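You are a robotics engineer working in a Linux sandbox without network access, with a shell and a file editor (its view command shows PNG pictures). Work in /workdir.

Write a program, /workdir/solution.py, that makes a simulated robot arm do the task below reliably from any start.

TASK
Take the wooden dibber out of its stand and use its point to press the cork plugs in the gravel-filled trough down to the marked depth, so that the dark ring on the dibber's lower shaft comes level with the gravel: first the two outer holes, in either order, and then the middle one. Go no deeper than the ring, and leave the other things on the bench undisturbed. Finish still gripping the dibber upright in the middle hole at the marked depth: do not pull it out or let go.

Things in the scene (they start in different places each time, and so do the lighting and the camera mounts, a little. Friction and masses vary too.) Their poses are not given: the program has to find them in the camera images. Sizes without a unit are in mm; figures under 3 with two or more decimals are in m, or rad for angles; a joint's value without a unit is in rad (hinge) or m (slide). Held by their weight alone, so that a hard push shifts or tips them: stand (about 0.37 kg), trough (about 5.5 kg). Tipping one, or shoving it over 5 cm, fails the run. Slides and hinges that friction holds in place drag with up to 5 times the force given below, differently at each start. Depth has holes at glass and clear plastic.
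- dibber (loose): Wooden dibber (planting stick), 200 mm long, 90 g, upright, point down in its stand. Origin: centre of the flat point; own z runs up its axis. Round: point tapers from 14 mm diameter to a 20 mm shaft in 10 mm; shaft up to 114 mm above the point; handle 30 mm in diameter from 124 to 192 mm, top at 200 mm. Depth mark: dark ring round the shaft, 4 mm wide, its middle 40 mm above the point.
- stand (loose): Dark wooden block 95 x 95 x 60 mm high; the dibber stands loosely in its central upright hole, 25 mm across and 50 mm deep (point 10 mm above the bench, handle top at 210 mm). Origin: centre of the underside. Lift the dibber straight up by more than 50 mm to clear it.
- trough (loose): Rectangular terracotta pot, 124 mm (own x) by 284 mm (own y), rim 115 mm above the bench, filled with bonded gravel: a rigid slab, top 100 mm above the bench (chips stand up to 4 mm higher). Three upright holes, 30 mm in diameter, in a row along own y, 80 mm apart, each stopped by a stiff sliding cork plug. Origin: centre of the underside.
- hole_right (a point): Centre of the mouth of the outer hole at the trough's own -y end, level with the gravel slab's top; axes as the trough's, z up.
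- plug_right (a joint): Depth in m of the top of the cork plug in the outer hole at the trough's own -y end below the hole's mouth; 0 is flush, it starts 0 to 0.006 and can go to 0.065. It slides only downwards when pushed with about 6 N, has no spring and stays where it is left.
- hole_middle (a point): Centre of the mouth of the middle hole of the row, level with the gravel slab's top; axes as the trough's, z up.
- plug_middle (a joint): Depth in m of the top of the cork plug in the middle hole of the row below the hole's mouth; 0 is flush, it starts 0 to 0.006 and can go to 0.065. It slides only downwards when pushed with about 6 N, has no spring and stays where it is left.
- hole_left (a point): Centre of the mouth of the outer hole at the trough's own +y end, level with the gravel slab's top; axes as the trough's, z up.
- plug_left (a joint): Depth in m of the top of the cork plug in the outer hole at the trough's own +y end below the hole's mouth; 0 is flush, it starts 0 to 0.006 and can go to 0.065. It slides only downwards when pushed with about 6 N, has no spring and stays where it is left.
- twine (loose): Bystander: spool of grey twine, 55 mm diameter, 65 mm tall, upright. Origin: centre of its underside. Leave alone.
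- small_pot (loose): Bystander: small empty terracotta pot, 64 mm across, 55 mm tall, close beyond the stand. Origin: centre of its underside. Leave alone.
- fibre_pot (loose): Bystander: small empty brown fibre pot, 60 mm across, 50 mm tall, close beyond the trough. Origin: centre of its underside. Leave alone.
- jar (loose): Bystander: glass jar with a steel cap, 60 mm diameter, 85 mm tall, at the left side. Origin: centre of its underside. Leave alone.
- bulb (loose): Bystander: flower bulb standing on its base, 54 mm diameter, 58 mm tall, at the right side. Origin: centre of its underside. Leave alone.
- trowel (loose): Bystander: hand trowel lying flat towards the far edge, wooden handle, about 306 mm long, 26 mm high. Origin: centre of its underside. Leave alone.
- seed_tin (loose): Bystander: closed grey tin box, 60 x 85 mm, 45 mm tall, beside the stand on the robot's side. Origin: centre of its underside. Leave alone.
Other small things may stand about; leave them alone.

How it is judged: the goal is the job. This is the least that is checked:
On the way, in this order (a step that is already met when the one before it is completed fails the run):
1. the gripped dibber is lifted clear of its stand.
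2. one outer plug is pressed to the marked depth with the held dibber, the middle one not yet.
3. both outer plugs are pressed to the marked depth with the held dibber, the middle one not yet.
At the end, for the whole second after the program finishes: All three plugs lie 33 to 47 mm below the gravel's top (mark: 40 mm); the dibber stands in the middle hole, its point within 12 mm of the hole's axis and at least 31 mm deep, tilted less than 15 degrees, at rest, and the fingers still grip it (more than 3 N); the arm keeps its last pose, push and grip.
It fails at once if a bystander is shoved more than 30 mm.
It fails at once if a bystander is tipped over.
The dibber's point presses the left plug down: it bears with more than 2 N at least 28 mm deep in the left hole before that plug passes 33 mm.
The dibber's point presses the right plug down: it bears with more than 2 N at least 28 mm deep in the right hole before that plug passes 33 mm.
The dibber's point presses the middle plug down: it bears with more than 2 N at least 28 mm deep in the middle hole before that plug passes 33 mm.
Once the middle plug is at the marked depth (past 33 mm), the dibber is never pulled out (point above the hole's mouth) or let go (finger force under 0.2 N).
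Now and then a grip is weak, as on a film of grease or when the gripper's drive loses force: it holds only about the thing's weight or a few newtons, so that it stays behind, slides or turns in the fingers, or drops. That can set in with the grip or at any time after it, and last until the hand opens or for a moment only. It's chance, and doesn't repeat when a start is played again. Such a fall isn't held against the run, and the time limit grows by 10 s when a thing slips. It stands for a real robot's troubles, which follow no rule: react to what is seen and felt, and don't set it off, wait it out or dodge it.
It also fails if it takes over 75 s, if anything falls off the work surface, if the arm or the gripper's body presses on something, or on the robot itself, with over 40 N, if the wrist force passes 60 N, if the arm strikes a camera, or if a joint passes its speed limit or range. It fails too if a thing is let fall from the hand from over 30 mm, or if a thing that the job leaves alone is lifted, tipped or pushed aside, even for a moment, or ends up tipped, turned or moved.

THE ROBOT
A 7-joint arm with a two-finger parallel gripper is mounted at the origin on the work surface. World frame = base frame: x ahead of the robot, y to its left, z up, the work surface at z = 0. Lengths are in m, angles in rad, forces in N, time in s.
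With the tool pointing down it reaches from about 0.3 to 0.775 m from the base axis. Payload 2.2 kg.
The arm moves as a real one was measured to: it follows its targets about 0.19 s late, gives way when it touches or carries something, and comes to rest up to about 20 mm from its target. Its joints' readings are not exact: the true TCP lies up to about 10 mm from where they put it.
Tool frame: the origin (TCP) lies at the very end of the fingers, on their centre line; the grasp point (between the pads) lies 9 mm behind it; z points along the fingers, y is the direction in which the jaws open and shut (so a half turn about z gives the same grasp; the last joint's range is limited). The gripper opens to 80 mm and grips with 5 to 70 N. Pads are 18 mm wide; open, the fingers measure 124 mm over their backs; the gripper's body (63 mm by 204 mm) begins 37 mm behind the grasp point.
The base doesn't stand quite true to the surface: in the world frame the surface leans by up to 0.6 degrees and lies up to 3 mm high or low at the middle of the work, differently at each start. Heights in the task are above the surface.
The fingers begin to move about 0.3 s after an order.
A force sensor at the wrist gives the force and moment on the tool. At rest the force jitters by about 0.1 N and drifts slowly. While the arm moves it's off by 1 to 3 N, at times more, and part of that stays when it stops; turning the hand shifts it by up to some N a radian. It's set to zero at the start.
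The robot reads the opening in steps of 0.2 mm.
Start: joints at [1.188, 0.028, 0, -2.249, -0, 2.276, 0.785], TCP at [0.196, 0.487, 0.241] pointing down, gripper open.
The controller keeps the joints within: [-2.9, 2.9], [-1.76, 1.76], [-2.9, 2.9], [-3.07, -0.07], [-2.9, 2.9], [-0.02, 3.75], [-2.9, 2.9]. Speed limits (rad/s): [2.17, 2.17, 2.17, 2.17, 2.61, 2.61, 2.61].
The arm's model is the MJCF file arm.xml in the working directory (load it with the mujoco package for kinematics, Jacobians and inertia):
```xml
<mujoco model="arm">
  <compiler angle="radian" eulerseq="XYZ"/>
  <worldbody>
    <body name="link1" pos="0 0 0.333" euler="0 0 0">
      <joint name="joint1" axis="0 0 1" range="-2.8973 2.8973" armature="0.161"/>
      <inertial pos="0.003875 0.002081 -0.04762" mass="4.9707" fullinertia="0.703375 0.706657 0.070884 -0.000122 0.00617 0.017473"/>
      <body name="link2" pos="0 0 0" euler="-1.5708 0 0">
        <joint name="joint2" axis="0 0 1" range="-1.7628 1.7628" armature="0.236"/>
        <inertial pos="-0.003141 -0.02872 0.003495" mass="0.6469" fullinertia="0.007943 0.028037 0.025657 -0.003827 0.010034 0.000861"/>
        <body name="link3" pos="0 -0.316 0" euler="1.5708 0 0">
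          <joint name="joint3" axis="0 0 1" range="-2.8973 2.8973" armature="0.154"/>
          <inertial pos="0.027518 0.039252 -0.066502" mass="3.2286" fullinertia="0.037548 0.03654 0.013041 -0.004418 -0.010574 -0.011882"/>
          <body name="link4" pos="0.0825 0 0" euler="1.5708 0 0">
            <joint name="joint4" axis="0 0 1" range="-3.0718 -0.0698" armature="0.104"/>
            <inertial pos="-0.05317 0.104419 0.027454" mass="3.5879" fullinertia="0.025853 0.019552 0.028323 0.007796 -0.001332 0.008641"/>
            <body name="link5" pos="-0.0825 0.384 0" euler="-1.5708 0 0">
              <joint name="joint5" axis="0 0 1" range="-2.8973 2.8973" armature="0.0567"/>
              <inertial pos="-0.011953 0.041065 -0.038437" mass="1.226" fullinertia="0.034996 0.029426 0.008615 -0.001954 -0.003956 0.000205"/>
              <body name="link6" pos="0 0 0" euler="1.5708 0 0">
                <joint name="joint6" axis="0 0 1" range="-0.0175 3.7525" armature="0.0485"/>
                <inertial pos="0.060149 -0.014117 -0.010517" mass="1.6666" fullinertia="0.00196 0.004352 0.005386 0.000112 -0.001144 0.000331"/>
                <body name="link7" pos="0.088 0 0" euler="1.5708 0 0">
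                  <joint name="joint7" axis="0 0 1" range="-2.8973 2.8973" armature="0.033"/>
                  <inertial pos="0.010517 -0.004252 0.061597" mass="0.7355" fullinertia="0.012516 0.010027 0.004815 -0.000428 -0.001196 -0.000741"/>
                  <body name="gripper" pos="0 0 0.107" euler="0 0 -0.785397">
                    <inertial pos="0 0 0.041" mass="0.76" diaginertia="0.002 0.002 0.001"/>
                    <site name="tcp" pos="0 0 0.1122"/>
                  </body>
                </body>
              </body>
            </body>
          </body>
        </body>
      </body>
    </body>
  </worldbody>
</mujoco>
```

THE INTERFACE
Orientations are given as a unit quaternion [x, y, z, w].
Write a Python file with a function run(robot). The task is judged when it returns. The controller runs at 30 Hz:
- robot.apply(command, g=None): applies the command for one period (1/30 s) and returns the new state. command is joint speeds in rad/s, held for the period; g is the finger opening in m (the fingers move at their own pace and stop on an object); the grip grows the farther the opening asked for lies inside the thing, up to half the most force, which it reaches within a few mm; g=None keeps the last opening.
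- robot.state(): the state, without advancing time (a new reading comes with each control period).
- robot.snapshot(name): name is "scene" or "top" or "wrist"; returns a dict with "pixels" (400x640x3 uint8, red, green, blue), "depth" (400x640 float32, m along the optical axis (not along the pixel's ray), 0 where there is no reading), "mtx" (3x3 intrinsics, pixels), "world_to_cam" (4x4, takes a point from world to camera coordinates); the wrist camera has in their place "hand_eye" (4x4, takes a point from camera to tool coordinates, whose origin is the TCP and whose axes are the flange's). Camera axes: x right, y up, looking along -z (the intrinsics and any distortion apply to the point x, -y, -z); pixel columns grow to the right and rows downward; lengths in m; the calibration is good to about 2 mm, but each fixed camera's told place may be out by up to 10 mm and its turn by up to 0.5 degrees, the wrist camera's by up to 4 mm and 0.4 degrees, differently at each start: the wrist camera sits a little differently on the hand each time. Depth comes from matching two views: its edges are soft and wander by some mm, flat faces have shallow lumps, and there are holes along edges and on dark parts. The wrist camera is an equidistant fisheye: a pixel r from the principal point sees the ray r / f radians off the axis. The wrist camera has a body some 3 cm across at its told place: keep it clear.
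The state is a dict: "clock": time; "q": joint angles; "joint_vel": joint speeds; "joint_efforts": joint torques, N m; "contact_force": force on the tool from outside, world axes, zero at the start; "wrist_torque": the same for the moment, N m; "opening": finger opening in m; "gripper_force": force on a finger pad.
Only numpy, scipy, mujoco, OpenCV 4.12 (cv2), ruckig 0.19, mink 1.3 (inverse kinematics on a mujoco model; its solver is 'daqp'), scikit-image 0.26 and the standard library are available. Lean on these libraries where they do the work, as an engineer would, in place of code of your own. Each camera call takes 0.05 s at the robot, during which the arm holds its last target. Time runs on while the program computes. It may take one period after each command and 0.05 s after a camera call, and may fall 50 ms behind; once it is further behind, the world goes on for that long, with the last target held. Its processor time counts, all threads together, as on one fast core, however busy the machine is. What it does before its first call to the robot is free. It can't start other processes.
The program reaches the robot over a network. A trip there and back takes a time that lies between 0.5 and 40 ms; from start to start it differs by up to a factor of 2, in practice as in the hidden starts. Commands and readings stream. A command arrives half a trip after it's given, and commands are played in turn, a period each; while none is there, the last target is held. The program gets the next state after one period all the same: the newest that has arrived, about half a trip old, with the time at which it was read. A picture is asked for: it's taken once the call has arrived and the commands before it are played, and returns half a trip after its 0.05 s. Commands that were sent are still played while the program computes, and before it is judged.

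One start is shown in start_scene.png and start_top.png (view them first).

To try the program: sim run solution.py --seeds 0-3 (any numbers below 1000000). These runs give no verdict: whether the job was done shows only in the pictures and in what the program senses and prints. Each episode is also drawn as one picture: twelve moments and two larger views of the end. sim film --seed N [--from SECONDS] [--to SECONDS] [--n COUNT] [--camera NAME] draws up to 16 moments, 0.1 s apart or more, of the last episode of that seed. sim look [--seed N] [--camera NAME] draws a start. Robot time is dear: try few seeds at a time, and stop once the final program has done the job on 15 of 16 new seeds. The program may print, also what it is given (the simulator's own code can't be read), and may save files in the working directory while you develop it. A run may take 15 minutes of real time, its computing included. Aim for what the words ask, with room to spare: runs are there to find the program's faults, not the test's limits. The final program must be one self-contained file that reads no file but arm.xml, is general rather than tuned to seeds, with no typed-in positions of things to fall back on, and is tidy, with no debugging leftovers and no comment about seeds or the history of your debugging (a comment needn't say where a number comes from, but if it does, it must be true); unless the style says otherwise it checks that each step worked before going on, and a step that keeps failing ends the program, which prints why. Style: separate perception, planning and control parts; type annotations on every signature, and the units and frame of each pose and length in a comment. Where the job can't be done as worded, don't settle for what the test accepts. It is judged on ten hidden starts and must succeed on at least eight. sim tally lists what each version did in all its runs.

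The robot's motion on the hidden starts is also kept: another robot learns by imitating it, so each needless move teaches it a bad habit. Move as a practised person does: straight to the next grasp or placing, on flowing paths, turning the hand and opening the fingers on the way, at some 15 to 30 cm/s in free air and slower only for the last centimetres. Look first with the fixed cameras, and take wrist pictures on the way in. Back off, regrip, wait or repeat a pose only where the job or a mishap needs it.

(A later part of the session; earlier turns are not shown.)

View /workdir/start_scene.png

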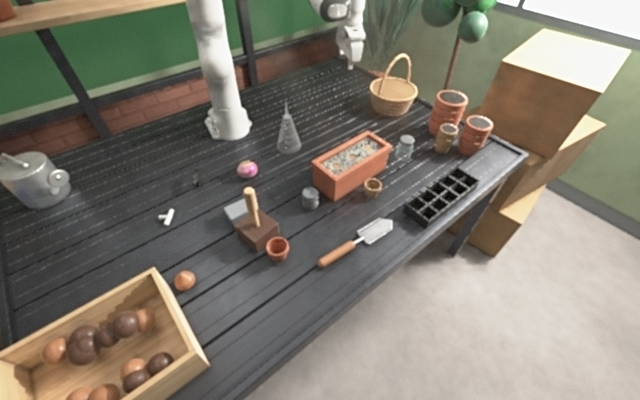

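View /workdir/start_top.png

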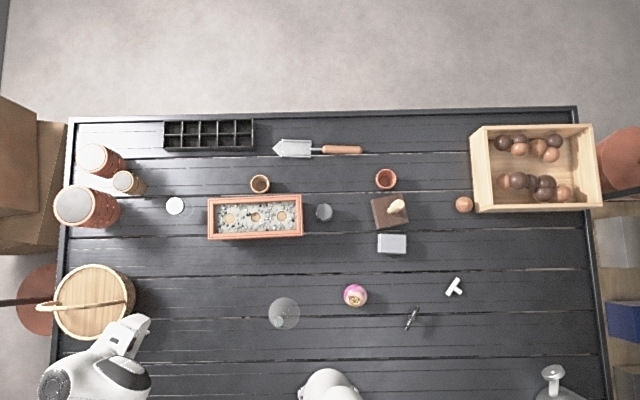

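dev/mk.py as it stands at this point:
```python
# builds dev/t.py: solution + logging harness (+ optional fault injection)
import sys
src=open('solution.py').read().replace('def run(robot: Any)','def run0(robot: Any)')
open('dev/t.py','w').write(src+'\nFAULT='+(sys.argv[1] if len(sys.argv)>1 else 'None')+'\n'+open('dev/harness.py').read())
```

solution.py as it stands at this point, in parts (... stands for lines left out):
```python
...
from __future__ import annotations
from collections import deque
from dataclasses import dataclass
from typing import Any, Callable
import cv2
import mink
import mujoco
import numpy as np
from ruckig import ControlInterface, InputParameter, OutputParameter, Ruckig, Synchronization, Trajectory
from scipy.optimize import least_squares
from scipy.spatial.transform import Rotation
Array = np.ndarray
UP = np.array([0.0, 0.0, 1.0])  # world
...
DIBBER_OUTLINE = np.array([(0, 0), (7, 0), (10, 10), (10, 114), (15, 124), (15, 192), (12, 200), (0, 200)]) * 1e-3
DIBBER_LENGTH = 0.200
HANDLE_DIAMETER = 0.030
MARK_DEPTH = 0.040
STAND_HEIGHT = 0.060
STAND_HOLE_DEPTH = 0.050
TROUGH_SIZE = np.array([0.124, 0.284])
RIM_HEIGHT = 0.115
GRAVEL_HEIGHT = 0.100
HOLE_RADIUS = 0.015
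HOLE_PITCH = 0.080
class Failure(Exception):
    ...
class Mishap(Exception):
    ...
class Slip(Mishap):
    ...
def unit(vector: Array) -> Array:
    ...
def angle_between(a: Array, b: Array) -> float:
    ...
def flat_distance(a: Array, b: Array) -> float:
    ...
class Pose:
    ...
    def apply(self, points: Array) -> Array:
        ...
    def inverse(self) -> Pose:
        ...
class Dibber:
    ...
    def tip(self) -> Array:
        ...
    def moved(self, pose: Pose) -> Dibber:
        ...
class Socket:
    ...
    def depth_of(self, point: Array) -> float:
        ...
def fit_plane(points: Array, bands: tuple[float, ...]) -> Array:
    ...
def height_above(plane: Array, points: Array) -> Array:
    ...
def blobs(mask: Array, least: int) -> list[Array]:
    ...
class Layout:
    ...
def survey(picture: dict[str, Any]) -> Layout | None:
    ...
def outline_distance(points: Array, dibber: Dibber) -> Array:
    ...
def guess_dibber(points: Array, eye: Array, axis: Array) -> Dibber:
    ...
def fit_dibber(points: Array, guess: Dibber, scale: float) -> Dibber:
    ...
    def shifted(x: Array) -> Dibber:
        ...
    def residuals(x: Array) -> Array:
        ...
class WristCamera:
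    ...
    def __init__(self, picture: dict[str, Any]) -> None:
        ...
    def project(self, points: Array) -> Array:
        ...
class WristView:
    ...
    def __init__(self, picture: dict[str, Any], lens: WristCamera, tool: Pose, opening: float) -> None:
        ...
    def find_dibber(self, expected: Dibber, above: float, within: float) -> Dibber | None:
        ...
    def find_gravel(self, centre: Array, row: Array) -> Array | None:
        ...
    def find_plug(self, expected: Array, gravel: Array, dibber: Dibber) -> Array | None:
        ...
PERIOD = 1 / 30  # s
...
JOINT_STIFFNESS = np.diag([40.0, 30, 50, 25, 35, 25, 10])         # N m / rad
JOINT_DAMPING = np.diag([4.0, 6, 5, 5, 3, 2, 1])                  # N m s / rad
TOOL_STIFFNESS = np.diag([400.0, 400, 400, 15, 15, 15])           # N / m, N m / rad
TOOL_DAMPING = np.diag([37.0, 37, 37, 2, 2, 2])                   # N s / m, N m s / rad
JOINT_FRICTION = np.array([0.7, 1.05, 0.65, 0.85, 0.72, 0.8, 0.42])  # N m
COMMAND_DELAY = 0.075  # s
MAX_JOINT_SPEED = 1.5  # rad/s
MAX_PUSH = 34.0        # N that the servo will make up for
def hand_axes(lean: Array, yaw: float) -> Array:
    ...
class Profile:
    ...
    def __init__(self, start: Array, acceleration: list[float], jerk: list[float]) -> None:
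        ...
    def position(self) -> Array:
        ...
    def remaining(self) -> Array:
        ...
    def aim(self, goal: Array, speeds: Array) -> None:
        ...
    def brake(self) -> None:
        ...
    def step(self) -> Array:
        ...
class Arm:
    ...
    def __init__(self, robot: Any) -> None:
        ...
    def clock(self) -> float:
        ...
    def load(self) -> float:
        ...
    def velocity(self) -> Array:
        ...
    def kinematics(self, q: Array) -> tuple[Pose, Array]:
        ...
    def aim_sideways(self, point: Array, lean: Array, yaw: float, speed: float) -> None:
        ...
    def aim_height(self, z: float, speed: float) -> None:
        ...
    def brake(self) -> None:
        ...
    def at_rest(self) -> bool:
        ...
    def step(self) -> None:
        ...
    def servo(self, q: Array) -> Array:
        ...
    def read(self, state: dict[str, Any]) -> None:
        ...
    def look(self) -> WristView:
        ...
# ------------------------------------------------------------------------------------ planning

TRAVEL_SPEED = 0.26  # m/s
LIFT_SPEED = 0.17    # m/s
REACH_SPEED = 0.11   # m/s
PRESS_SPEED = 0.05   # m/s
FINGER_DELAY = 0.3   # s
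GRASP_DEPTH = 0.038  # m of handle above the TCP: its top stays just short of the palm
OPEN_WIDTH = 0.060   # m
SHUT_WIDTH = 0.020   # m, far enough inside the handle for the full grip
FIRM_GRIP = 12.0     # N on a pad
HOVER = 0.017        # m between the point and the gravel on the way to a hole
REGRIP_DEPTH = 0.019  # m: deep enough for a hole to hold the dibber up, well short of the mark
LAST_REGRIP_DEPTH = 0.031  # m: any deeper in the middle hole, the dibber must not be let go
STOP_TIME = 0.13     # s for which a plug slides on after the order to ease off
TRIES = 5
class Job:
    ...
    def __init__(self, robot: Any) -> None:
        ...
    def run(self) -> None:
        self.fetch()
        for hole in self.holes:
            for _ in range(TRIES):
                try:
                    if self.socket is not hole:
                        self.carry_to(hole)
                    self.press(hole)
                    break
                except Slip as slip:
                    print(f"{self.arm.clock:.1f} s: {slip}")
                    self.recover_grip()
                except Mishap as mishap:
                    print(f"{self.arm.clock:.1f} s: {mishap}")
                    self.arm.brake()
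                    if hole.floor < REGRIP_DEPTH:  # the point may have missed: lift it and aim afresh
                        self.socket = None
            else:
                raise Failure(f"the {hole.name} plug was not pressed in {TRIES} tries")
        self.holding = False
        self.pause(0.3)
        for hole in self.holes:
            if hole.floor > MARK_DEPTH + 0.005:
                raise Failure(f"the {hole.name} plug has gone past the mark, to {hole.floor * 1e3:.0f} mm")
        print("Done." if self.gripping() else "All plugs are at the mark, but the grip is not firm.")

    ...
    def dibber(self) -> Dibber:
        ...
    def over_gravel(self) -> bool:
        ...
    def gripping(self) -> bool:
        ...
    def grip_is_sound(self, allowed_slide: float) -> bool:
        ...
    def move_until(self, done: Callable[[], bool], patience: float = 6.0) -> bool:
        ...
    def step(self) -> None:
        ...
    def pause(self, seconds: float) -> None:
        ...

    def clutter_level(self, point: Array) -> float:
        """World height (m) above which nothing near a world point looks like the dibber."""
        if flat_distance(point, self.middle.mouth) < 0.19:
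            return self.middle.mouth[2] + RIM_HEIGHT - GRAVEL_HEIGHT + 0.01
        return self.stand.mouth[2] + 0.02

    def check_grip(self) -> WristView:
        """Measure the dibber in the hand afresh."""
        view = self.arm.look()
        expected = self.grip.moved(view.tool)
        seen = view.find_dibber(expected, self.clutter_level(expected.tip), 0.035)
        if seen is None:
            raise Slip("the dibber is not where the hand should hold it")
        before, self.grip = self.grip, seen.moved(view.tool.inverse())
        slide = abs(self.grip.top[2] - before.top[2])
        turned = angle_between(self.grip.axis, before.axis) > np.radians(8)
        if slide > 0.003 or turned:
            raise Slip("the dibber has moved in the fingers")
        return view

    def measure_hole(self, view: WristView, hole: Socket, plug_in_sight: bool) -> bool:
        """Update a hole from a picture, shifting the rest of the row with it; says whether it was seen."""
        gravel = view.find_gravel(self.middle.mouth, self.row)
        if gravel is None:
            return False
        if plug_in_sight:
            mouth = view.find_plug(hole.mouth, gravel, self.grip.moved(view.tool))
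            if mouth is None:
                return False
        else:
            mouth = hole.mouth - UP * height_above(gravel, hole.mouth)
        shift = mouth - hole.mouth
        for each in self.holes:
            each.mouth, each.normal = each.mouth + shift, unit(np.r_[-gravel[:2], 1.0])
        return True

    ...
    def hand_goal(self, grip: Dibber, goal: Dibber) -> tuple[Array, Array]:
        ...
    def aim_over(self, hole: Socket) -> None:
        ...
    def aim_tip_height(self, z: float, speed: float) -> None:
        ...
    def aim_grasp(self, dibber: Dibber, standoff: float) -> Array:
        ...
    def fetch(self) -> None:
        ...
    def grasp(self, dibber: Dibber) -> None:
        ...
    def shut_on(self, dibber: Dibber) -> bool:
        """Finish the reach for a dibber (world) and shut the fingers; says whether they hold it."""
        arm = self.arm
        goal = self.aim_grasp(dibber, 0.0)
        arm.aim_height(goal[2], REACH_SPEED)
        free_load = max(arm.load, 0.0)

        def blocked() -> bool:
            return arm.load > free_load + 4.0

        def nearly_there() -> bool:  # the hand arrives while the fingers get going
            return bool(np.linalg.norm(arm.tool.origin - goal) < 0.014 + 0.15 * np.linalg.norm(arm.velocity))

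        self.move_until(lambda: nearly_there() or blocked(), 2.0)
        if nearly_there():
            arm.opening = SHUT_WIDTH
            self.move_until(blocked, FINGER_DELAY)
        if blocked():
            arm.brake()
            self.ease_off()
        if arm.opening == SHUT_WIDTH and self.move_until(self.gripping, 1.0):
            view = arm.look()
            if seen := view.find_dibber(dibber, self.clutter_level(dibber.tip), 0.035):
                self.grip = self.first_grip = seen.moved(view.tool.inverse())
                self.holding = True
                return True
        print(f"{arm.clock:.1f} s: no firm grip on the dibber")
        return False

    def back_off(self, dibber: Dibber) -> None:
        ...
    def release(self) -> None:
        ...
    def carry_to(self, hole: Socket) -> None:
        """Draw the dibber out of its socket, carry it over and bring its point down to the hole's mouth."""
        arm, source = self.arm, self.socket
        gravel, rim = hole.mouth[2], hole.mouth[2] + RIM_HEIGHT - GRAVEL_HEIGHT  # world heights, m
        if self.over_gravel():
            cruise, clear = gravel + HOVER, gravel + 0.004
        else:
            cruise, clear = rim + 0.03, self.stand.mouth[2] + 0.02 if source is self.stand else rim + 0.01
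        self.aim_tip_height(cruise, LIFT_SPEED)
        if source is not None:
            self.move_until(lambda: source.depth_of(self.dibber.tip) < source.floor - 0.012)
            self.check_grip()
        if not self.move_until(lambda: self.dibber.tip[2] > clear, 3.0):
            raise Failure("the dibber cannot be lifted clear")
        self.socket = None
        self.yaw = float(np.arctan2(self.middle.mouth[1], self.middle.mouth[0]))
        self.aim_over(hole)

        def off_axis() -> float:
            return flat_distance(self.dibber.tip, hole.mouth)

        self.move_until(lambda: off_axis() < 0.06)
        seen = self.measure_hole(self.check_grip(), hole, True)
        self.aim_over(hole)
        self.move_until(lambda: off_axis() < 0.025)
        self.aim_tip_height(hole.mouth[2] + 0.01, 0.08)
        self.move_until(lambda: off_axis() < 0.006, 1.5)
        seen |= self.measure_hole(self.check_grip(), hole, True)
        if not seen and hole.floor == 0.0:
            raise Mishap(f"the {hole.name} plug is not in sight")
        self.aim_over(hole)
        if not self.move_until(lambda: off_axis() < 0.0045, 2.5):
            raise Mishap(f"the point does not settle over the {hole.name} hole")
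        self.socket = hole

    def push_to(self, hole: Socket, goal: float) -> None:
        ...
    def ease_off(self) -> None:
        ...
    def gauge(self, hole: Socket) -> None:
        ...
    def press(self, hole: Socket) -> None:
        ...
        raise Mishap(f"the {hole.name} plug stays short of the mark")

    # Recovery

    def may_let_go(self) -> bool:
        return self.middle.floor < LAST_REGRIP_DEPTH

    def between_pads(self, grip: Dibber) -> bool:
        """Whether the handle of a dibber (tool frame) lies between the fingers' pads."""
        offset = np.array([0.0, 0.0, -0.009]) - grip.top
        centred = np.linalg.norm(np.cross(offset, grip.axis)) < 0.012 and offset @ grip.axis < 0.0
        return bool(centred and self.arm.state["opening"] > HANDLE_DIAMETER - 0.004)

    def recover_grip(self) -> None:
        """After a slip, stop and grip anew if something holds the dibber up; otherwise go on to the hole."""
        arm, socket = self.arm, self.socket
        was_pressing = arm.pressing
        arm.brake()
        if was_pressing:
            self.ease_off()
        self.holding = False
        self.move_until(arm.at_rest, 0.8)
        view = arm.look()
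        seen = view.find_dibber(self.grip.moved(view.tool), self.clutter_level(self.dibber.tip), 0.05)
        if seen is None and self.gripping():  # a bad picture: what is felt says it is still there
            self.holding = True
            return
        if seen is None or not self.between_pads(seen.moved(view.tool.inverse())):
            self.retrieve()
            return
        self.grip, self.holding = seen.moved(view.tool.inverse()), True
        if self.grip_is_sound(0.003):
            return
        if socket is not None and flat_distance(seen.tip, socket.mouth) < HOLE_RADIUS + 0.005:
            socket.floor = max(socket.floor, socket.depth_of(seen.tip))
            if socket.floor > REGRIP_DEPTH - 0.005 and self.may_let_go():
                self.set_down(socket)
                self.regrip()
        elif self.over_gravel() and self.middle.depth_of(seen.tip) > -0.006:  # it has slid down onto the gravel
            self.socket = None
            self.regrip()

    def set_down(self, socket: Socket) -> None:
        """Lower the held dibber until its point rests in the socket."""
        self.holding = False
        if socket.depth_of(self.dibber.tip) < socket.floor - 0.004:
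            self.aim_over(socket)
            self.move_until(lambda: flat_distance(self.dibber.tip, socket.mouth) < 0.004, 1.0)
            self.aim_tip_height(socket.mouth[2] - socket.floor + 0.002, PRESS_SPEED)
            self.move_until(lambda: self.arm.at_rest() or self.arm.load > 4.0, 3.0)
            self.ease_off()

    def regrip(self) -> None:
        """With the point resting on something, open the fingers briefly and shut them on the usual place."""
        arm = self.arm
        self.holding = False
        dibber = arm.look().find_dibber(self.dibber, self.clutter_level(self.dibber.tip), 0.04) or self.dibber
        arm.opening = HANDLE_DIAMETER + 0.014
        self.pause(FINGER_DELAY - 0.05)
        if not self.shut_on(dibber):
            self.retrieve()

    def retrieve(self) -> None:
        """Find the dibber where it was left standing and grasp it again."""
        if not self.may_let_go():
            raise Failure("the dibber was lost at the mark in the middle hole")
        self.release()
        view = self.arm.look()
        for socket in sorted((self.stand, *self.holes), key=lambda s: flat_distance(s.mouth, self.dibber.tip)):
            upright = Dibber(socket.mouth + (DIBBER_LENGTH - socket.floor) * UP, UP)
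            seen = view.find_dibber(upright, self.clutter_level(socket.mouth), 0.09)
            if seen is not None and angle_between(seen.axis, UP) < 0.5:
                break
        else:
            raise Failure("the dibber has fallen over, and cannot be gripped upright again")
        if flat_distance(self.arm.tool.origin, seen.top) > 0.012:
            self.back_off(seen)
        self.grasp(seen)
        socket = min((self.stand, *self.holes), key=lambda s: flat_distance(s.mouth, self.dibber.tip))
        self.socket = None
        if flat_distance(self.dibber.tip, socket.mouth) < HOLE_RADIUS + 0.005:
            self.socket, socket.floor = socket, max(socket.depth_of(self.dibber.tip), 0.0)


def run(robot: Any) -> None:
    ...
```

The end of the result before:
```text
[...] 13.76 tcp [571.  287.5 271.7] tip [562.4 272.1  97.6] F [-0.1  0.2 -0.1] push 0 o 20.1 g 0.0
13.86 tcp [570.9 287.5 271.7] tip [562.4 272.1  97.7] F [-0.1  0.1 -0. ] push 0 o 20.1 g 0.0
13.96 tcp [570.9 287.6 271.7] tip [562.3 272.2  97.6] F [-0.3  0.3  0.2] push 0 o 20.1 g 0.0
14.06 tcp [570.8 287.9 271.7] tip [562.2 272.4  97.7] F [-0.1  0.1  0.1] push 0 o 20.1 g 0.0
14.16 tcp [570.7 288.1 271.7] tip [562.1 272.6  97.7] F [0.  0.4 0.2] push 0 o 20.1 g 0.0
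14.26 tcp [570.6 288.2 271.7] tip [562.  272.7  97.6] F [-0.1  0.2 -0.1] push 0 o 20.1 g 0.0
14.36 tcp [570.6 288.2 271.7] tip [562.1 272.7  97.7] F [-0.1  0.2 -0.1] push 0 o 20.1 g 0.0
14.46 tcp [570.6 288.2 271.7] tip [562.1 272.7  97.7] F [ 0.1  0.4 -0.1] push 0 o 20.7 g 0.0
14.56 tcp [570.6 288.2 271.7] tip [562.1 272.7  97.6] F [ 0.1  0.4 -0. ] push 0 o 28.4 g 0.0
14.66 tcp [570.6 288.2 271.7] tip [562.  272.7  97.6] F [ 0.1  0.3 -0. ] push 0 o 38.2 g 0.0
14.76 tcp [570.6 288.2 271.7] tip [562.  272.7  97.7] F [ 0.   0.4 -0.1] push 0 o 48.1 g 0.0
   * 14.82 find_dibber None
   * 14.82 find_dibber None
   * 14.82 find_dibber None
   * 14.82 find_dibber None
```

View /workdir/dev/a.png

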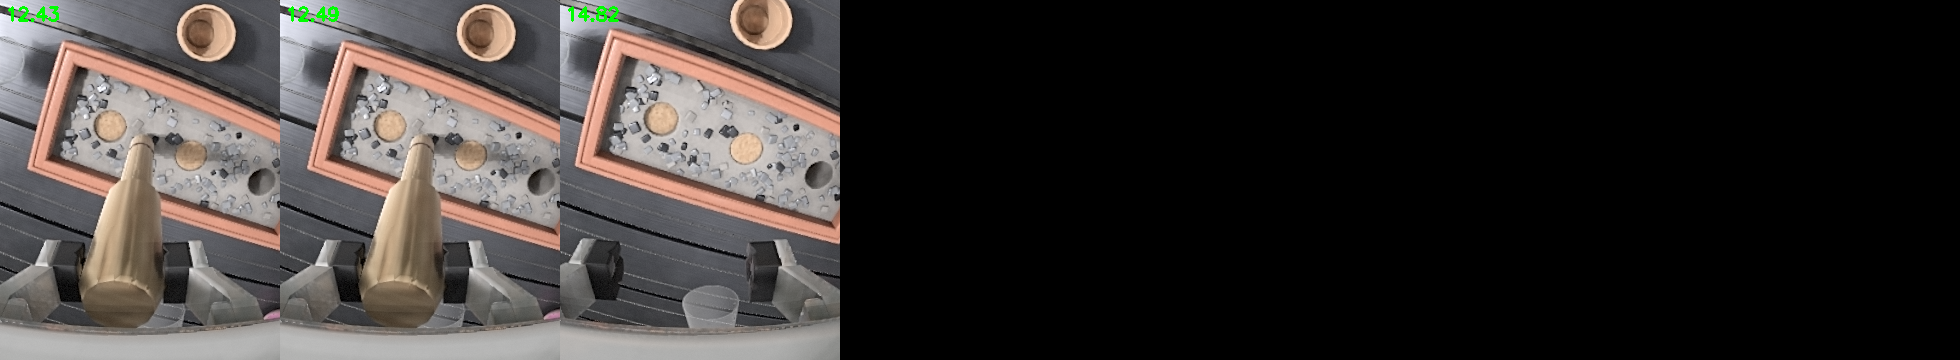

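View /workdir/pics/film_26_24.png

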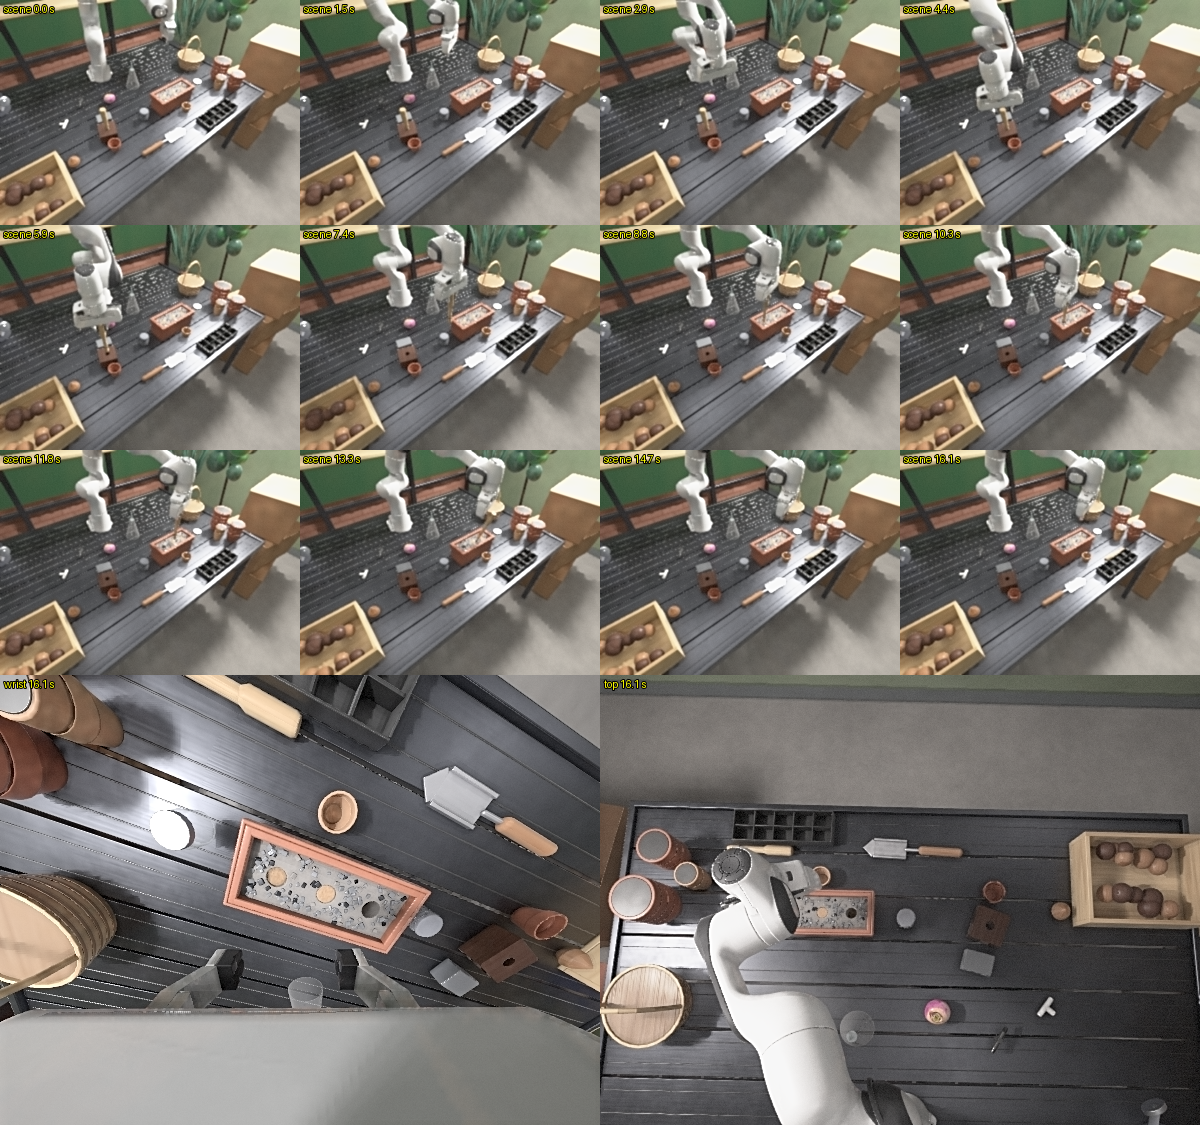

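```bash
cd /workdir; cat dev/edlib.py - > dev/ed6.py <<'E'
rep("""            self.socket = None
            self.regrip()
""","""            self.socket = None
            self.regrip_pinned()
""")
rep("With the point resting on something, open","With the point resting in a socket, open")
rep("    def retrieve(",'''    def regrip_pinned(self) -> None:
        """Bear down on a dibber that would topple if let go; if it slides, regrip while the palm pins it."""
        arm, before = self.arm, self.grip
        self.holding = False
        arm.aim_height(arm.tool.origin[2] - 0.05, PRESS_SPEED)
        self.move_until(lambda: arm.load > 4.0, 2.0)
        arm.brake()
        self.remeasure()
        if not self.gripping() or abs(self.grip.top[2] - before.top[2]) > 0.003:
            arm.opening = REGRIP_WIDTH
            self.pause(FINGER_DELAY - 0.05)
            arm.opening = SHUT_WIDTH
            self.pause(FINGER_DELAY)
            self.move_until(self.gripping, 1.0)
            self.remeasure()
            self.first_grip = self.grip
        self.holding = True

    def retrieve(''')
rep("arm.opening = HANDLE_DIAMETER + 0.014","arm.opening = REGRIP_WIDTH")
rep("SHUT_WIDTH = 0.020","REGRIP_WIDTH = 0.044  # m\nSHUT_WIDTH = 0.020")
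rep("""        dibber = arm.look().find_dibber(self.dibber, self.clutter_level(self.dibber.tip), 0.04) or self.dibber
        arm.opening""","""        self.remeasure()
        dibber = self.dibber
        arm.opening""")
between("    def check_grip(","    def measure_hole(",'''    def remeasure(self) -> WristView | None:
        """Measure the dibber relative to the hand afresh; returns the picture if it shows the dibber."""
        view = self.arm.look()
        expected = self.grip.moved(view.tool)
        seen = view.find_dibber(expected, self.clutter_level(expected.tip), 0.045)
        if seen is None:
            return None
        self.grip = seen.moved(view.tool.inverse())
        return view

    def check_grip(self) -> WristView:
        """Take a picture, and make sure that the dibber has not moved in the hand since the last."""
        before, view = self.grip, self.remeasure()
        if view is None:
            raise Slip("the dibber is not where the hand should hold it")
        if abs(self.grip.top[2] - before.top[2]) > 0.003 or angle_between(self.grip.axis, before.axis) > np.radians(8):
            raise Slip("the dibber has moved in the fingers")
        return view

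''')
between("        view = arm.look()\n        seen = view.find_dibber(self.grip.moved","    def set_down(",'''        held = self.between_pads() if self.remeasure() else self.gripping()
        if not held:
            self.retrieve()
            return
        self.holding = True
        if self.grip_is_sound(0.003):
            return
        tip = self.dibber.tip
        if socket is not None and flat_distance(tip, socket.mouth) < HOLE_RADIUS + 0.005:
            socket.floor = max(socket.floor, socket.depth_of(tip))
            if socket.floor > REGRIP_DEPTH - 0.005 and self.may_let_go():
                self.set_down(socket)
                self.regrip()
            return
        self.socket = None
        if self.over_gravel() and self.middle.depth_of(tip) > -0.006:  # it has slid down onto the gravel
            self.regrip_pinned()

''')
between("    def between_pads(","    def recover_grip(",'''    def between_pads(self) -> bool:
        """Whether the fingers are shut on the handle as last measured."""
        offset = GRASP_POINT - self.grip.top
        centred = np.linalg.norm(np.cross(offset, self.grip.axis)) < 0.012 and offset @ self.grip.axis < 0.0
        return bool(centred and self.arm.state["opening"] > HANDLE_DIAMETER - 0.004)

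''')
rep("GRASP_DEPTH = 0.038","GRASP_POINT = np.array([0.0, 0.0, -0.009])  # between the pads, tool frame, m\nGRASP_DEPTH = 0.038")
open('solution.py','w').write(s)
E
python dev/ed6.py; mv dev/r_* dev/old
t(){ python dev/mk.py "$2"; cp dev/t.py dev/t_$1.py; sim run dev/t_$1.py --seeds $1 | grep -v '^1 run'; }
t 24 "('H[0].floor>.03 and j.socket is None and fd(tip,H[0].mouth)>.01',.0308,99,0)"
t 27 "('H[0].floor>.03 and j.socket is None and fd(tip,H[0].mouth)>.01',.0301,99,0)"
t 28 "('j.socket is j.middle and j.middle.depth_of(tip)>.005',.0299,99,0)"; sed -n '/^# -* planning/,$p' solution.py
```

```text
seed 24: ran (22.32 s, 0.06 s of it while the program computed)
  peaks (forces smoothed over 0.04 s; joint_speed as a share of its limit): {'wrist_N': 11.95, 'joint_speed': 0.31}
  printed:
    10.5 s: right plug pressed 40.7 mm deep
    inject at 11.4083
    11.7 s: the grip has lost its force
    15.0 s: the grip is renewed now that the hole holds the dibber
    17.2 s: left plug pressed 41.9 mm deep
    20.6 s: middle plug pressed 40.3 mm deep
    Done.
    end force [-0.2  0.5  0.8] grip 34.7 open 0.029232
    /workdir/dev/r_7217497764.pkl
seed 24 drawn, picture: /workdir/pics/film_29_24.png
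seed 27: ran (25.72 s, 0.12 s of it while the program computed)
  peaks (forces smoothed over 0.04 s; joint_speed as a share of its limit): {'wrist_N': 12.04, 'joint_speed': 0.33}
  printed:
    10.6 s: right plug pressed 40.3 mm deep
    inject at 11.55
    11.9 s: the grip has lost its force
    14.2 s: the dibber has moved in the fingers
    15.6 s: the grip has lost its force
    18.0 s: the grip has lost its force
    20.6 s: left plug pressed 39.7 mm deep
    24.0 s: middle plug pressed 40.0 mm deep
    Done.
    end force [-0.4  0.5  0.7] grip 35.0 open 0.029232
    /workdir/dev/r_7373290058.pkl
seed 27 drawn, picture: /workdir/pics/film_30_27.png
seed 28: ran (21.77 s, 0.1 s of it while the program computed)
  peaks (forces smoothed over 0.04 s; joint_speed as a share of its limit): {'wrist_N': 12.2, 'joint_speed': 0.25}
  printed:
    8.8 s: left plug pressed 39.9 mm deep
    13.0 s: right plug pressed 42.2 mm deep
    inject at 15.5333
    15.9 s: the grip is renewed now that the hole holds the dibber
    17.6 s: the grip has lost its force
    20.1 s: middle plug pressed 40.9 mm deep
    Done.
    end force [-0.4  0.1 -0.6] grip 35.0 open 0.029232
    /workdir/dev/r_7480340120.pkl
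seed 28 drawn, picture: /workdir/pics/film_31_28.png
# ------------------------------------------------------------------------------------ planning

TRAVEL_SPEED = 0.26  # m/s
LIFT_SPEED = 0.17    # m/s
REACH_SPEED = 0.11   # m/s
PRESS_SPEED = 0.05   # m/s
FINGER_DELAY = 0.3   # s
GRASP_POINT = np.array([0.0, 0.0, -0.009])  # between the pads, tool frame, m
GRASP_DEPTH = 0.038  # m of handle above the TCP: its top stays just short of the palm
OPEN_WIDTH = 0.060   # m
REGRIP_WIDTH = 0.044  # m
SHUT_WIDTH = 0.020   # m, far enough inside the handle for the full grip
FIRM_GRIP = 12.0     # N on a pad
HOVER = 0.017        # m between the point and the gravel on the way to a hole
REGRIP_DEPTH = 0.019  # m: deep enough for a hole to hold the dibber up, well short of the mark
LAST_REGRIP_DEPTH = 0.031  # m: any deeper in the middle hole, the dibber must not be let go
STOP_TIME = 0.13     # s for which a plug slides on after the order to ease off
TRIES = 5


class Job:
    """The steps of the task, each checked before the next."""

    def __init__(self, robot: Any) -> None:
        layout = survey(robot.snapshot("top")) or survey(robot.snapshot("top"))
        if layout is None:
            raise Failure("the top camera does not show both the trough and the dibber")
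        self.arm = Arm(robot)
        self.row = layout.row
        self.stand = Socket("stand", np.r_[layout.stand, STAND_HEIGHT], UP, STAND_HOLE_DEPTH)
        self.middle = Socket("middle", np.r_[layout.trough, GRAVEL_HEIGHT], UP, 0.0)
        outer = [Socket(name, self.middle.mouth + np.r_[side * HOLE_PITCH * layout.row, 0.0], UP, 0.0)
                 for name, side in (("left", 1), ("right", -1))]
        self.holes = [*sorted(outer, key=lambda hole: flat_distance(hole.mouth, self.stand.mouth)), self.middle]
        self.socket: Socket | None = self.stand  # the one the dibber is in
        self.yaw = float(np.arctan2(layout.stand[1], layout.stand[0]))  # of the hand, world, rad
        self.grip = Dibber(-GRASP_DEPTH * UP, -UP)  # the dibber in the tool frame
        self.first_grip = self.grip              # the same when the fingers last shut
        self.holding = False

    def run(self) -> None:
        self.fetch()
        for hole in self.holes:
            for _ in range(TRIES):
                try:
                    if self.socket is not hole:
                        self.carry_to(hole)
                    self.press(hole)
                    break
                except Slip as slip:
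                    print(f"{self.arm.clock:.1f} s: {slip}")
                    self.recover_grip()
                except Mishap as mishap:
                    print(f"{self.arm.clock:.1f} s: {mishap}")
                    self.arm.brake()
                    if hole.floor < REGRIP_DEPTH:  # the point may have missed: lift it and aim afresh
                        self.socket = None
            else:
                raise Failure(f"the {hole.name} plug was not pressed in {TRIES} tries")
        self.holding = False
        self.pause(0.3)
        for hole in self.holes:
            if hole.floor > MARK_DEPTH + 0.005:
                raise Failure(f"the {hole.name} plug has gone past the mark, to {hole.floor * 1e3:.0f} mm")
        print("Done." if self.gripping() else "All plugs are at the mark, but the grip is not firm.")

    # Sensing while moving

    @property
    def dibber(self) -> Dibber:
        """The held dibber, world frame."""
        return self.grip.moved(self.arm.tool)

    def over_gravel(self) -> bool:
        offset = (self.dibber.tip - self.middle.mouth)[:2]
        return bool(abs(offset @ self.row) < HOLE_PITCH + 0.03 and abs(offset @ [self.row[1], -self.row[0]]) < 0.035)

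    def gripping(self) -> bool:
        state = self.arm.state
        return state["gripper_force"] > FIRM_GRIP and abs(state["opening"] - HANDLE_DIAMETER) < 0.004

    def grip_is_sound(self, allowed_slide: float) -> bool:
        """Whether the grip is firm, and the dibber neither turned nor slid by more than so many m in it."""
        slide = abs(self.grip.top[2] - self.first_grip.top[2])
        return self.gripping() and slide < allowed_slide and angle_between(self.grip.axis, -UP) < np.radians(10)

    def move_until(self, done: Callable[[], bool], patience: float = 6.0) -> bool:
        """Let the arm run until done() or for patience (s), feeling the grip; says whether it got done."""
        deadline = self.arm.clock + patience
        while not done():
            if self.arm.clock > deadline:
                return False
            self.step()
        return True

    def step(self) -> None:
        was_gripping = self.gripping()
        self.arm.step()
        if self.holding and self.arm.state["opening"] < HANDLE_DIAMETER - 0.004:
            raise Slip("the dibber has left the fingers")
        if self.holding and was_gripping and not self.gripping():
            raise Slip("the grip has lost its force")

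    def pause(self, seconds: float) -> None:
        self.move_until(lambda: False, seconds)

    def clutter_level(self, point: Array) -> float:
        """World height (m) above which nothing near a world point looks like the dibber."""
        if flat_distance(point, self.middle.mouth) < 0.19:
            return self.middle.mouth[2] + RIM_HEIGHT - GRAVEL_HEIGHT + 0.01
        return self.stand.mouth[2] + 0.02

    def remeasure(self) -> WristView | None:
        """Measure the dibber relative to the hand afresh; returns the picture if it shows the dibber."""
        view = self.arm.look()
        expected = self.grip.moved(view.tool)
        seen = view.find_dibber(expected, self.clutter_level(expected.tip), 0.045)
        if seen is None:
            return None
        self.grip = seen.moved(view.tool.inverse())
        return view

    def check_grip(self) -> WristView:
        """Take a picture, and make sure that the dibber has not moved in the hand since the last."""
        before, view = self.grip, self.remeasure()
        if view is None:
            raise Slip("the dibber is not where the hand should hold it")
        if abs(self.grip.top[2] - before.top[2]) > 0.003 or angle_between(self.grip.axis, before.axis) > np.radians(8):
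            raise Slip("the dibber has moved in the fingers")
        return view

    def measure_hole(self, view: WristView, hole: Socket, plug_in_sight: bool) -> bool:
        """Update a hole from a picture, shifting the rest of the row with it; says whether it was seen."""
        gravel = view.find_gravel(self.middle.mouth, self.row)
        if gravel is None:
            return False
        if plug_in_sight:
            mouth = view.find_plug(hole.mouth, gravel, self.grip.moved(view.tool))
            if mouth is None:
                return False
        else:
            mouth = hole.mouth - UP * height_above(gravel, hole.mouth)
        shift = mouth - hole.mouth
        for each in self.holes:
            each.mouth, each.normal = each.mouth + shift, unit(np.r_[-gravel[:2], 1.0])
        return True

    # Aiming

    def hand_goal(self, grip: Dibber, goal: Dibber) -> tuple[Array, Array]:
        """TCP position (world, m) and lean (rad) that put a dibber held as grip (tool) at goal (world)."""
        lean = np.zeros(2)
        for _ in range(3):
            lean += np.cross(hand_axes(lean, self.yaw) @ grip.axis, goal.axis)[:2]
        lean *= min(1.0, 0.4 / max(np.linalg.norm(lean), 1e-9))
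        return goal.tip - hand_axes(lean, self.yaw) @ grip.tip, lean

    def aim_over(self, hole: Socket) -> None:
        """Head sideways to hold the dibber upright on the hole's axis."""
        point, lean = self.hand_goal(self.grip, Dibber(hole.mouth + DIBBER_LENGTH * hole.normal, hole.normal))
        self.arm.aim_sideways(point, lean, self.yaw, TRAVEL_SPEED)

    def aim_tip_height(self, z: float, speed: float) -> None:
        """Head for the height that puts the dibber's point at world z (m), at speed (m/s)."""
        self.arm.aim_height(z + self.arm.tool.origin[2] - self.dibber.tip[2], speed)

    def aim_grasp(self, dibber: Dibber, standoff: float) -> Array:
        """Head sideways for the grasp of a dibber (world), standoff (m) up its axis; returns that TCP position."""
        point, lean = self.hand_goal(Dibber((standoff - GRASP_DEPTH) * UP, -UP), dibber)
        self.arm.aim_sideways(point, lean, self.yaw, TRAVEL_SPEED)
        return point

    # Steps

    def fetch(self) -> None:
        """Reach for the dibber in its stand and grasp it."""
        arm = self.arm
        rough = Dibber(self.stand.mouth + (DIBBER_LENGTH - STAND_HOLE_DEPTH) * UP, UP)
        self.aim_grasp(rough, GRASP_DEPTH)
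        arm.aim_height(rough.top[2] + 0.055, 0.05)
        arm.opening = OPEN_WIDTH
        for distance in (0.075, 0.03, 0.008):
            self.move_until(lambda: flat_distance(arm.tool.origin, rough.top) < distance)
            seen = arm.look().find_dibber(rough, self.clutter_level(rough.tip), 0.06)
            if seen is not None:
                break
        else:
            raise Failure("the wrist camera does not show the dibber in its stand")
        self.grasp(seen)
        self.stand.mouth = self.dibber.tip + STAND_HOLE_DEPTH * UP
        for hole in self.holes:  # the fixed camera is out by much the same everywhere
            hole.mouth = hole.mouth + self.dibber.tip - rough.tip

    def grasp(self, dibber: Dibber) -> None:
        """From above it, come down over the standing dibber (world) and grip it."""
        arm = self.arm
        for _ in range(TRIES):
            above = self.aim_grasp(dibber, GRASP_DEPTH)
            if angle_between(dibber.axis, UP) > np.radians(7):  # the hand must have leant over first
                self.move_until(arm.at_rest, 3.0)
            self.move_until(lambda: flat_distance(arm.tool.origin, above) < 0.03)
            arm.aim_height(above[2] - GRASP_DEPTH, REACH_SPEED)
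            self.move_until(lambda: arm.tool.origin[2] < above[2] + 0.012)
            dibber = arm.look().find_dibber(dibber, self.clutter_level(dibber.tip), 0.04) or dibber
            if self.shut_on(dibber):
                return
            self.back_off(dibber)
            dibber = arm.look().find_dibber(dibber, self.clutter_level(dibber.tip), 0.07) or dibber
        raise Failure(f"no firm grip on the dibber in {TRIES} tries")

    def shut_on(self, dibber: Dibber) -> bool:
        """Finish the reach for a dibber (world) and shut the fingers; says whether they hold it."""
        arm = self.arm
        goal = self.aim_grasp(dibber, 0.0)
        arm.aim_height(goal[2], REACH_SPEED)
        free_load = max(arm.load, 0.0)

        def blocked() -> bool:
            return arm.load > free_load + 4.0

        def nearly_there() -> bool:  # the hand arrives while the fingers get going
            return bool(np.linalg.norm(arm.tool.origin - goal) < 0.014 + 0.15 * np.linalg.norm(arm.velocity))

        self.move_until(lambda: nearly_there() or blocked(), 2.0)
        if nearly_there():
            arm.opening = SHUT_WIDTH
            self.move_until(blocked, FINGER_DELAY)
        if blocked():
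            arm.brake()
            self.ease_off()
        if arm.opening == SHUT_WIDTH and self.move_until(self.gripping, 1.0):
            view = arm.look()
            if seen := view.find_dibber(dibber, self.clutter_level(dibber.tip), 0.035):
                self.grip = self.first_grip = seen.moved(view.tool.inverse())
                self.holding = True
                return True
        print(f"{arm.clock:.1f} s: no firm grip on the dibber")
        return False

    def back_off(self, dibber: Dibber) -> None:
        """Open the fingers and raise them over the top of a standing dibber (world)."""
        self.release()
        self.arm.aim_height(max(dibber.top[2] + 0.035, self.arm.tool.origin[2]), LIFT_SPEED)
        self.move_until(lambda: self.arm.tool.origin[2] > dibber.top[2] + 0.02)

    def release(self) -> None:
        self.holding = False
        self.arm.opening = OPEN_WIDTH
        self.move_until(lambda: self.arm.state["opening"] > OPEN_WIDTH - 0.012, 1.5)

    def carry_to(self, hole: Socket) -> None:
        """Draw the dibber out of its socket, carry it over and bring its point down to the hole's mouth."""
        arm, source = self.arm, self.socket
        gravel, rim = hole.mouth[2], hole.mouth[2] + RIM_HEIGHT - GRAVEL_HEIGHT  # world heights, m
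        if self.over_gravel():
            cruise, clear = gravel + HOVER, gravel + 0.004
        else:
            cruise, clear = rim + 0.03, self.stand.mouth[2] + 0.02 if source is self.stand else rim + 0.01
        self.aim_tip_height(cruise, LIFT_SPEED)
        if source is not None:
            self.move_until(lambda: source.depth_of(self.dibber.tip) < source.floor - 0.012)
            self.check_grip()
        if not self.move_until(lambda: self.dibber.tip[2] > clear, 3.0):
            raise Failure("the dibber cannot be lifted clear")
        self.socket = None
        self.yaw = float(np.arctan2(self.middle.mouth[1], self.middle.mouth[0]))
        self.aim_over(hole)

        def off_axis() -> float:
            return flat_distance(self.dibber.tip, hole.mouth)

        self.move_until(lambda: off_axis() < 0.06)
        seen = self.measure_hole(self.check_grip(), hole, True)
        self.aim_over(hole)
        self.move_until(lambda: off_axis() < 0.025)
        self.aim_tip_height(hole.mouth[2] + 0.01, 0.08)
        self.move_until(lambda: off_axis() < 0.006, 1.5)
        seen |= self.measure_hole(self.check_grip(), hole, True)
        if not seen and hole.floor == 0.0:
            raise Mishap(f"the {hole.name} plug is not in sight")
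        self.aim_over(hole)
        if not self.move_until(lambda: off_axis() < 0.0045, 2.5):
            raise Mishap(f"the point does not settle over the {hole.name} hole")
        self.socket = hole

    def push_to(self, hole: Socket, goal: float) -> None:
        """Drive the point down, slower near the mark, until it would come to rest at the depth goal (m)."""
        arm = self.arm
        deepest, since = -np.inf, arm.clock
        while (depth := hole.depth_of(self.dibber.tip)) - STOP_TIME * arm.velocity[2] < goal:
            arm.pressing = arm.pressing or depth > -0.006
            speed = np.clip(3.0 * (MARK_DEPTH - depth), 0.02, PRESS_SPEED)
            lead = min(0.014, MARK_DEPTH + 0.007 - depth)  # a short lead bounds the lurch when the plug gives
            arm.aim_height(arm.tool.origin[2] - lead, speed)
            if depth > deepest + 0.001:
                deepest, since = depth, arm.clock
            if arm.clock - since > 2.0 or arm.load > MAX_PUSH + 10:
                self.ease_off()
                raise Mishap(f"the point is stuck {depth * 1e3:.0f} mm deep at the {hole.name} hole")
            self.step()

    def ease_off(self) -> None:
        """Stop pushing and stay at the present height."""
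        self.arm.pressing = False
        self.arm.aim_height(self.arm.tool.origin[2] + COMMAND_DELAY * self.arm.velocity[2], REACH_SPEED)

    def gauge(self, hole: Socket) -> None:
        """Measure in one picture how far the point has pressed the plug below the gravel."""
        if not self.measure_hole(self.check_grip(), hole, False):
            raise Mishap("the gravel is not in sight")
        hole.floor = max(hole.depth_of(self.dibber.tip), 0.0)

    def press(self, hole: Socket) -> None:
        """Press the plug until the ring is level with the gravel, and ease off."""
        self.aim_over(hole)
        self.push_to(hole, REGRIP_DEPTH + 0.003)
        self.gauge(hole)
        if not self.grip_is_sound(0.012) and self.may_let_go():
            raise Slip("the grip is renewed now that the hole holds the dibber")
        for _ in range(TRIES):
            self.push_to(hole, MARK_DEPTH - 0.001)
            self.ease_off()
            self.pause(0.12)
            self.gauge(hole)
            if hole.floor > MARK_DEPTH - 0.003:
                print(f"{self.arm.clock:.1f} s: {hole.name} plug pressed {hole.floor * 1e3:.1f} mm deep")
                return
        raise Mishap(f"the {hole.name} plug stays short of the mark")

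    # Recovery

    def may_let_go(self) -> bool:
        return self.middle.floor < LAST_REGRIP_DEPTH

    def between_pads(self) -> bool:
        """Whether the fingers are shut on the handle as last measured."""
        offset = GRASP_POINT - self.grip.top
        centred = np.linalg.norm(np.cross(offset, self.grip.axis)) < 0.012 and offset @ self.grip.axis < 0.0
        return bool(centred and self.arm.state["opening"] > HANDLE_DIAMETER - 0.004)

    def recover_grip(self) -> None:
        """After a slip, stop and grip anew if something holds the dibber up; otherwise go on to the hole."""
        arm, socket = self.arm, self.socket
        was_pressing = arm.pressing
        arm.brake()
        if was_pressing:
            self.ease_off()
        self.holding = False
        self.move_until(arm.at_rest, 0.8)
        held = self.between_pads() if self.remeasure() else self.gripping()
        if not held:
            self.retrieve()
            return
        self.holding = True
        if self.grip_is_sound(0.003):
            return
        tip = self.dibber.tip
        if socket is not None and flat_distance(tip, socket.mouth) < HOLE_RADIUS + 0.005:
            socket.floor = max(socket.floor, socket.depth_of(tip))
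            if socket.floor > REGRIP_DEPTH - 0.005 and self.may_let_go():
                self.set_down(socket)
                self.regrip()
            return
        self.socket = None
        if self.over_gravel() and self.middle.depth_of(tip) > -0.006:  # it has slid down onto the gravel
            self.regrip_pinned()

    def set_down(self, socket: Socket) -> None:
        """Lower the held dibber until its point rests in the socket."""
        self.holding = False
        if socket.depth_of(self.dibber.tip) < socket.floor - 0.004:
            self.aim_over(socket)
            self.move_until(lambda: flat_distance(self.dibber.tip, socket.mouth) < 0.004, 1.0)
            self.aim_tip_height(socket.mouth[2] - socket.floor + 0.002, PRESS_SPEED)
            self.move_until(lambda: self.arm.at_rest() or self.arm.load > 4.0, 3.0)
            self.ease_off()

    def regrip(self) -> None:
        """With the point resting in a socket, open the fingers briefly and shut them on the usual place."""
        arm = self.arm
        self.holding = False
        self.remeasure()
        dibber = self.dibber
        arm.opening = REGRIP_WIDTH
        self.pause(FINGER_DELAY - 0.05)
        if not self.shut_on(dibber):
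            self.retrieve()

    def regrip_pinned(self) -> None:
        """Bear down on a dibber that would topple if let go; if it slides, regrip while the palm pins it."""
        arm, before = self.arm, self.grip
        self.holding = False
        arm.aim_height(arm.tool.origin[2] - 0.05, PRESS_SPEED)
        self.move_until(lambda: arm.load > 4.0, 2.0)
        arm.brake()
        self.remeasure()
        if not self.gripping() or abs(self.grip.top[2] - before.top[2]) > 0.003:
            arm.opening = REGRIP_WIDTH
            self.pause(FINGER_DELAY - 0.05)
            arm.opening = SHUT_WIDTH
            self.pause(FINGER_DELAY)
            self.move_until(self.gripping, 1.0)
            self.remeasure()
            self.first_grip = self.grip
        self.holding = True

    def retrieve(self) -> None:
        """Find the dibber where it was left standing and grasp it again."""
        if not self.may_let_go():
            raise Failure("the dibber was lost at the mark in the middle hole")
        self.release()
        view = self.arm.look()
        for socket in sorted((self.stand, *self.holes), key=lambda s: flat_distance(s.mouth, self.dibber.tip)):
            upright = Dibber(socket.mouth + (DIBBER_LENGTH - socket.floor) * UP, UP)
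            seen = view.find_dibber(upright, self.clutter_level(socket.mouth), 0.09)
            if seen is not None and angle_between(seen.axis, UP) < 0.5:
                break
        else:
            raise Failure("the dibber has fallen over, and cannot be gripped upright again")
        if flat_distance(self.arm.tool.origin, seen.top) > 0.012:
            self.back_off(seen)
        self.grasp(seen)
        socket = min((self.stand, *self.holes), key=lambda s: flat_distance(s.mouth, self.dibber.tip))
        self.socket = None
        if flat_distance(self.dibber.tip, socket.mouth) < HOLE_RADIUS + 0.005:
            self.socket, socket.floor = socket, max(socket.depth_of(self.dibber.tip), 0.0)


def run(robot: Any) -> None:
    cv2.setNumThreads(0)
    try:
        Job(robot).run()
    except Failure as failure:
        print(f"Stopped: {failure}")
```

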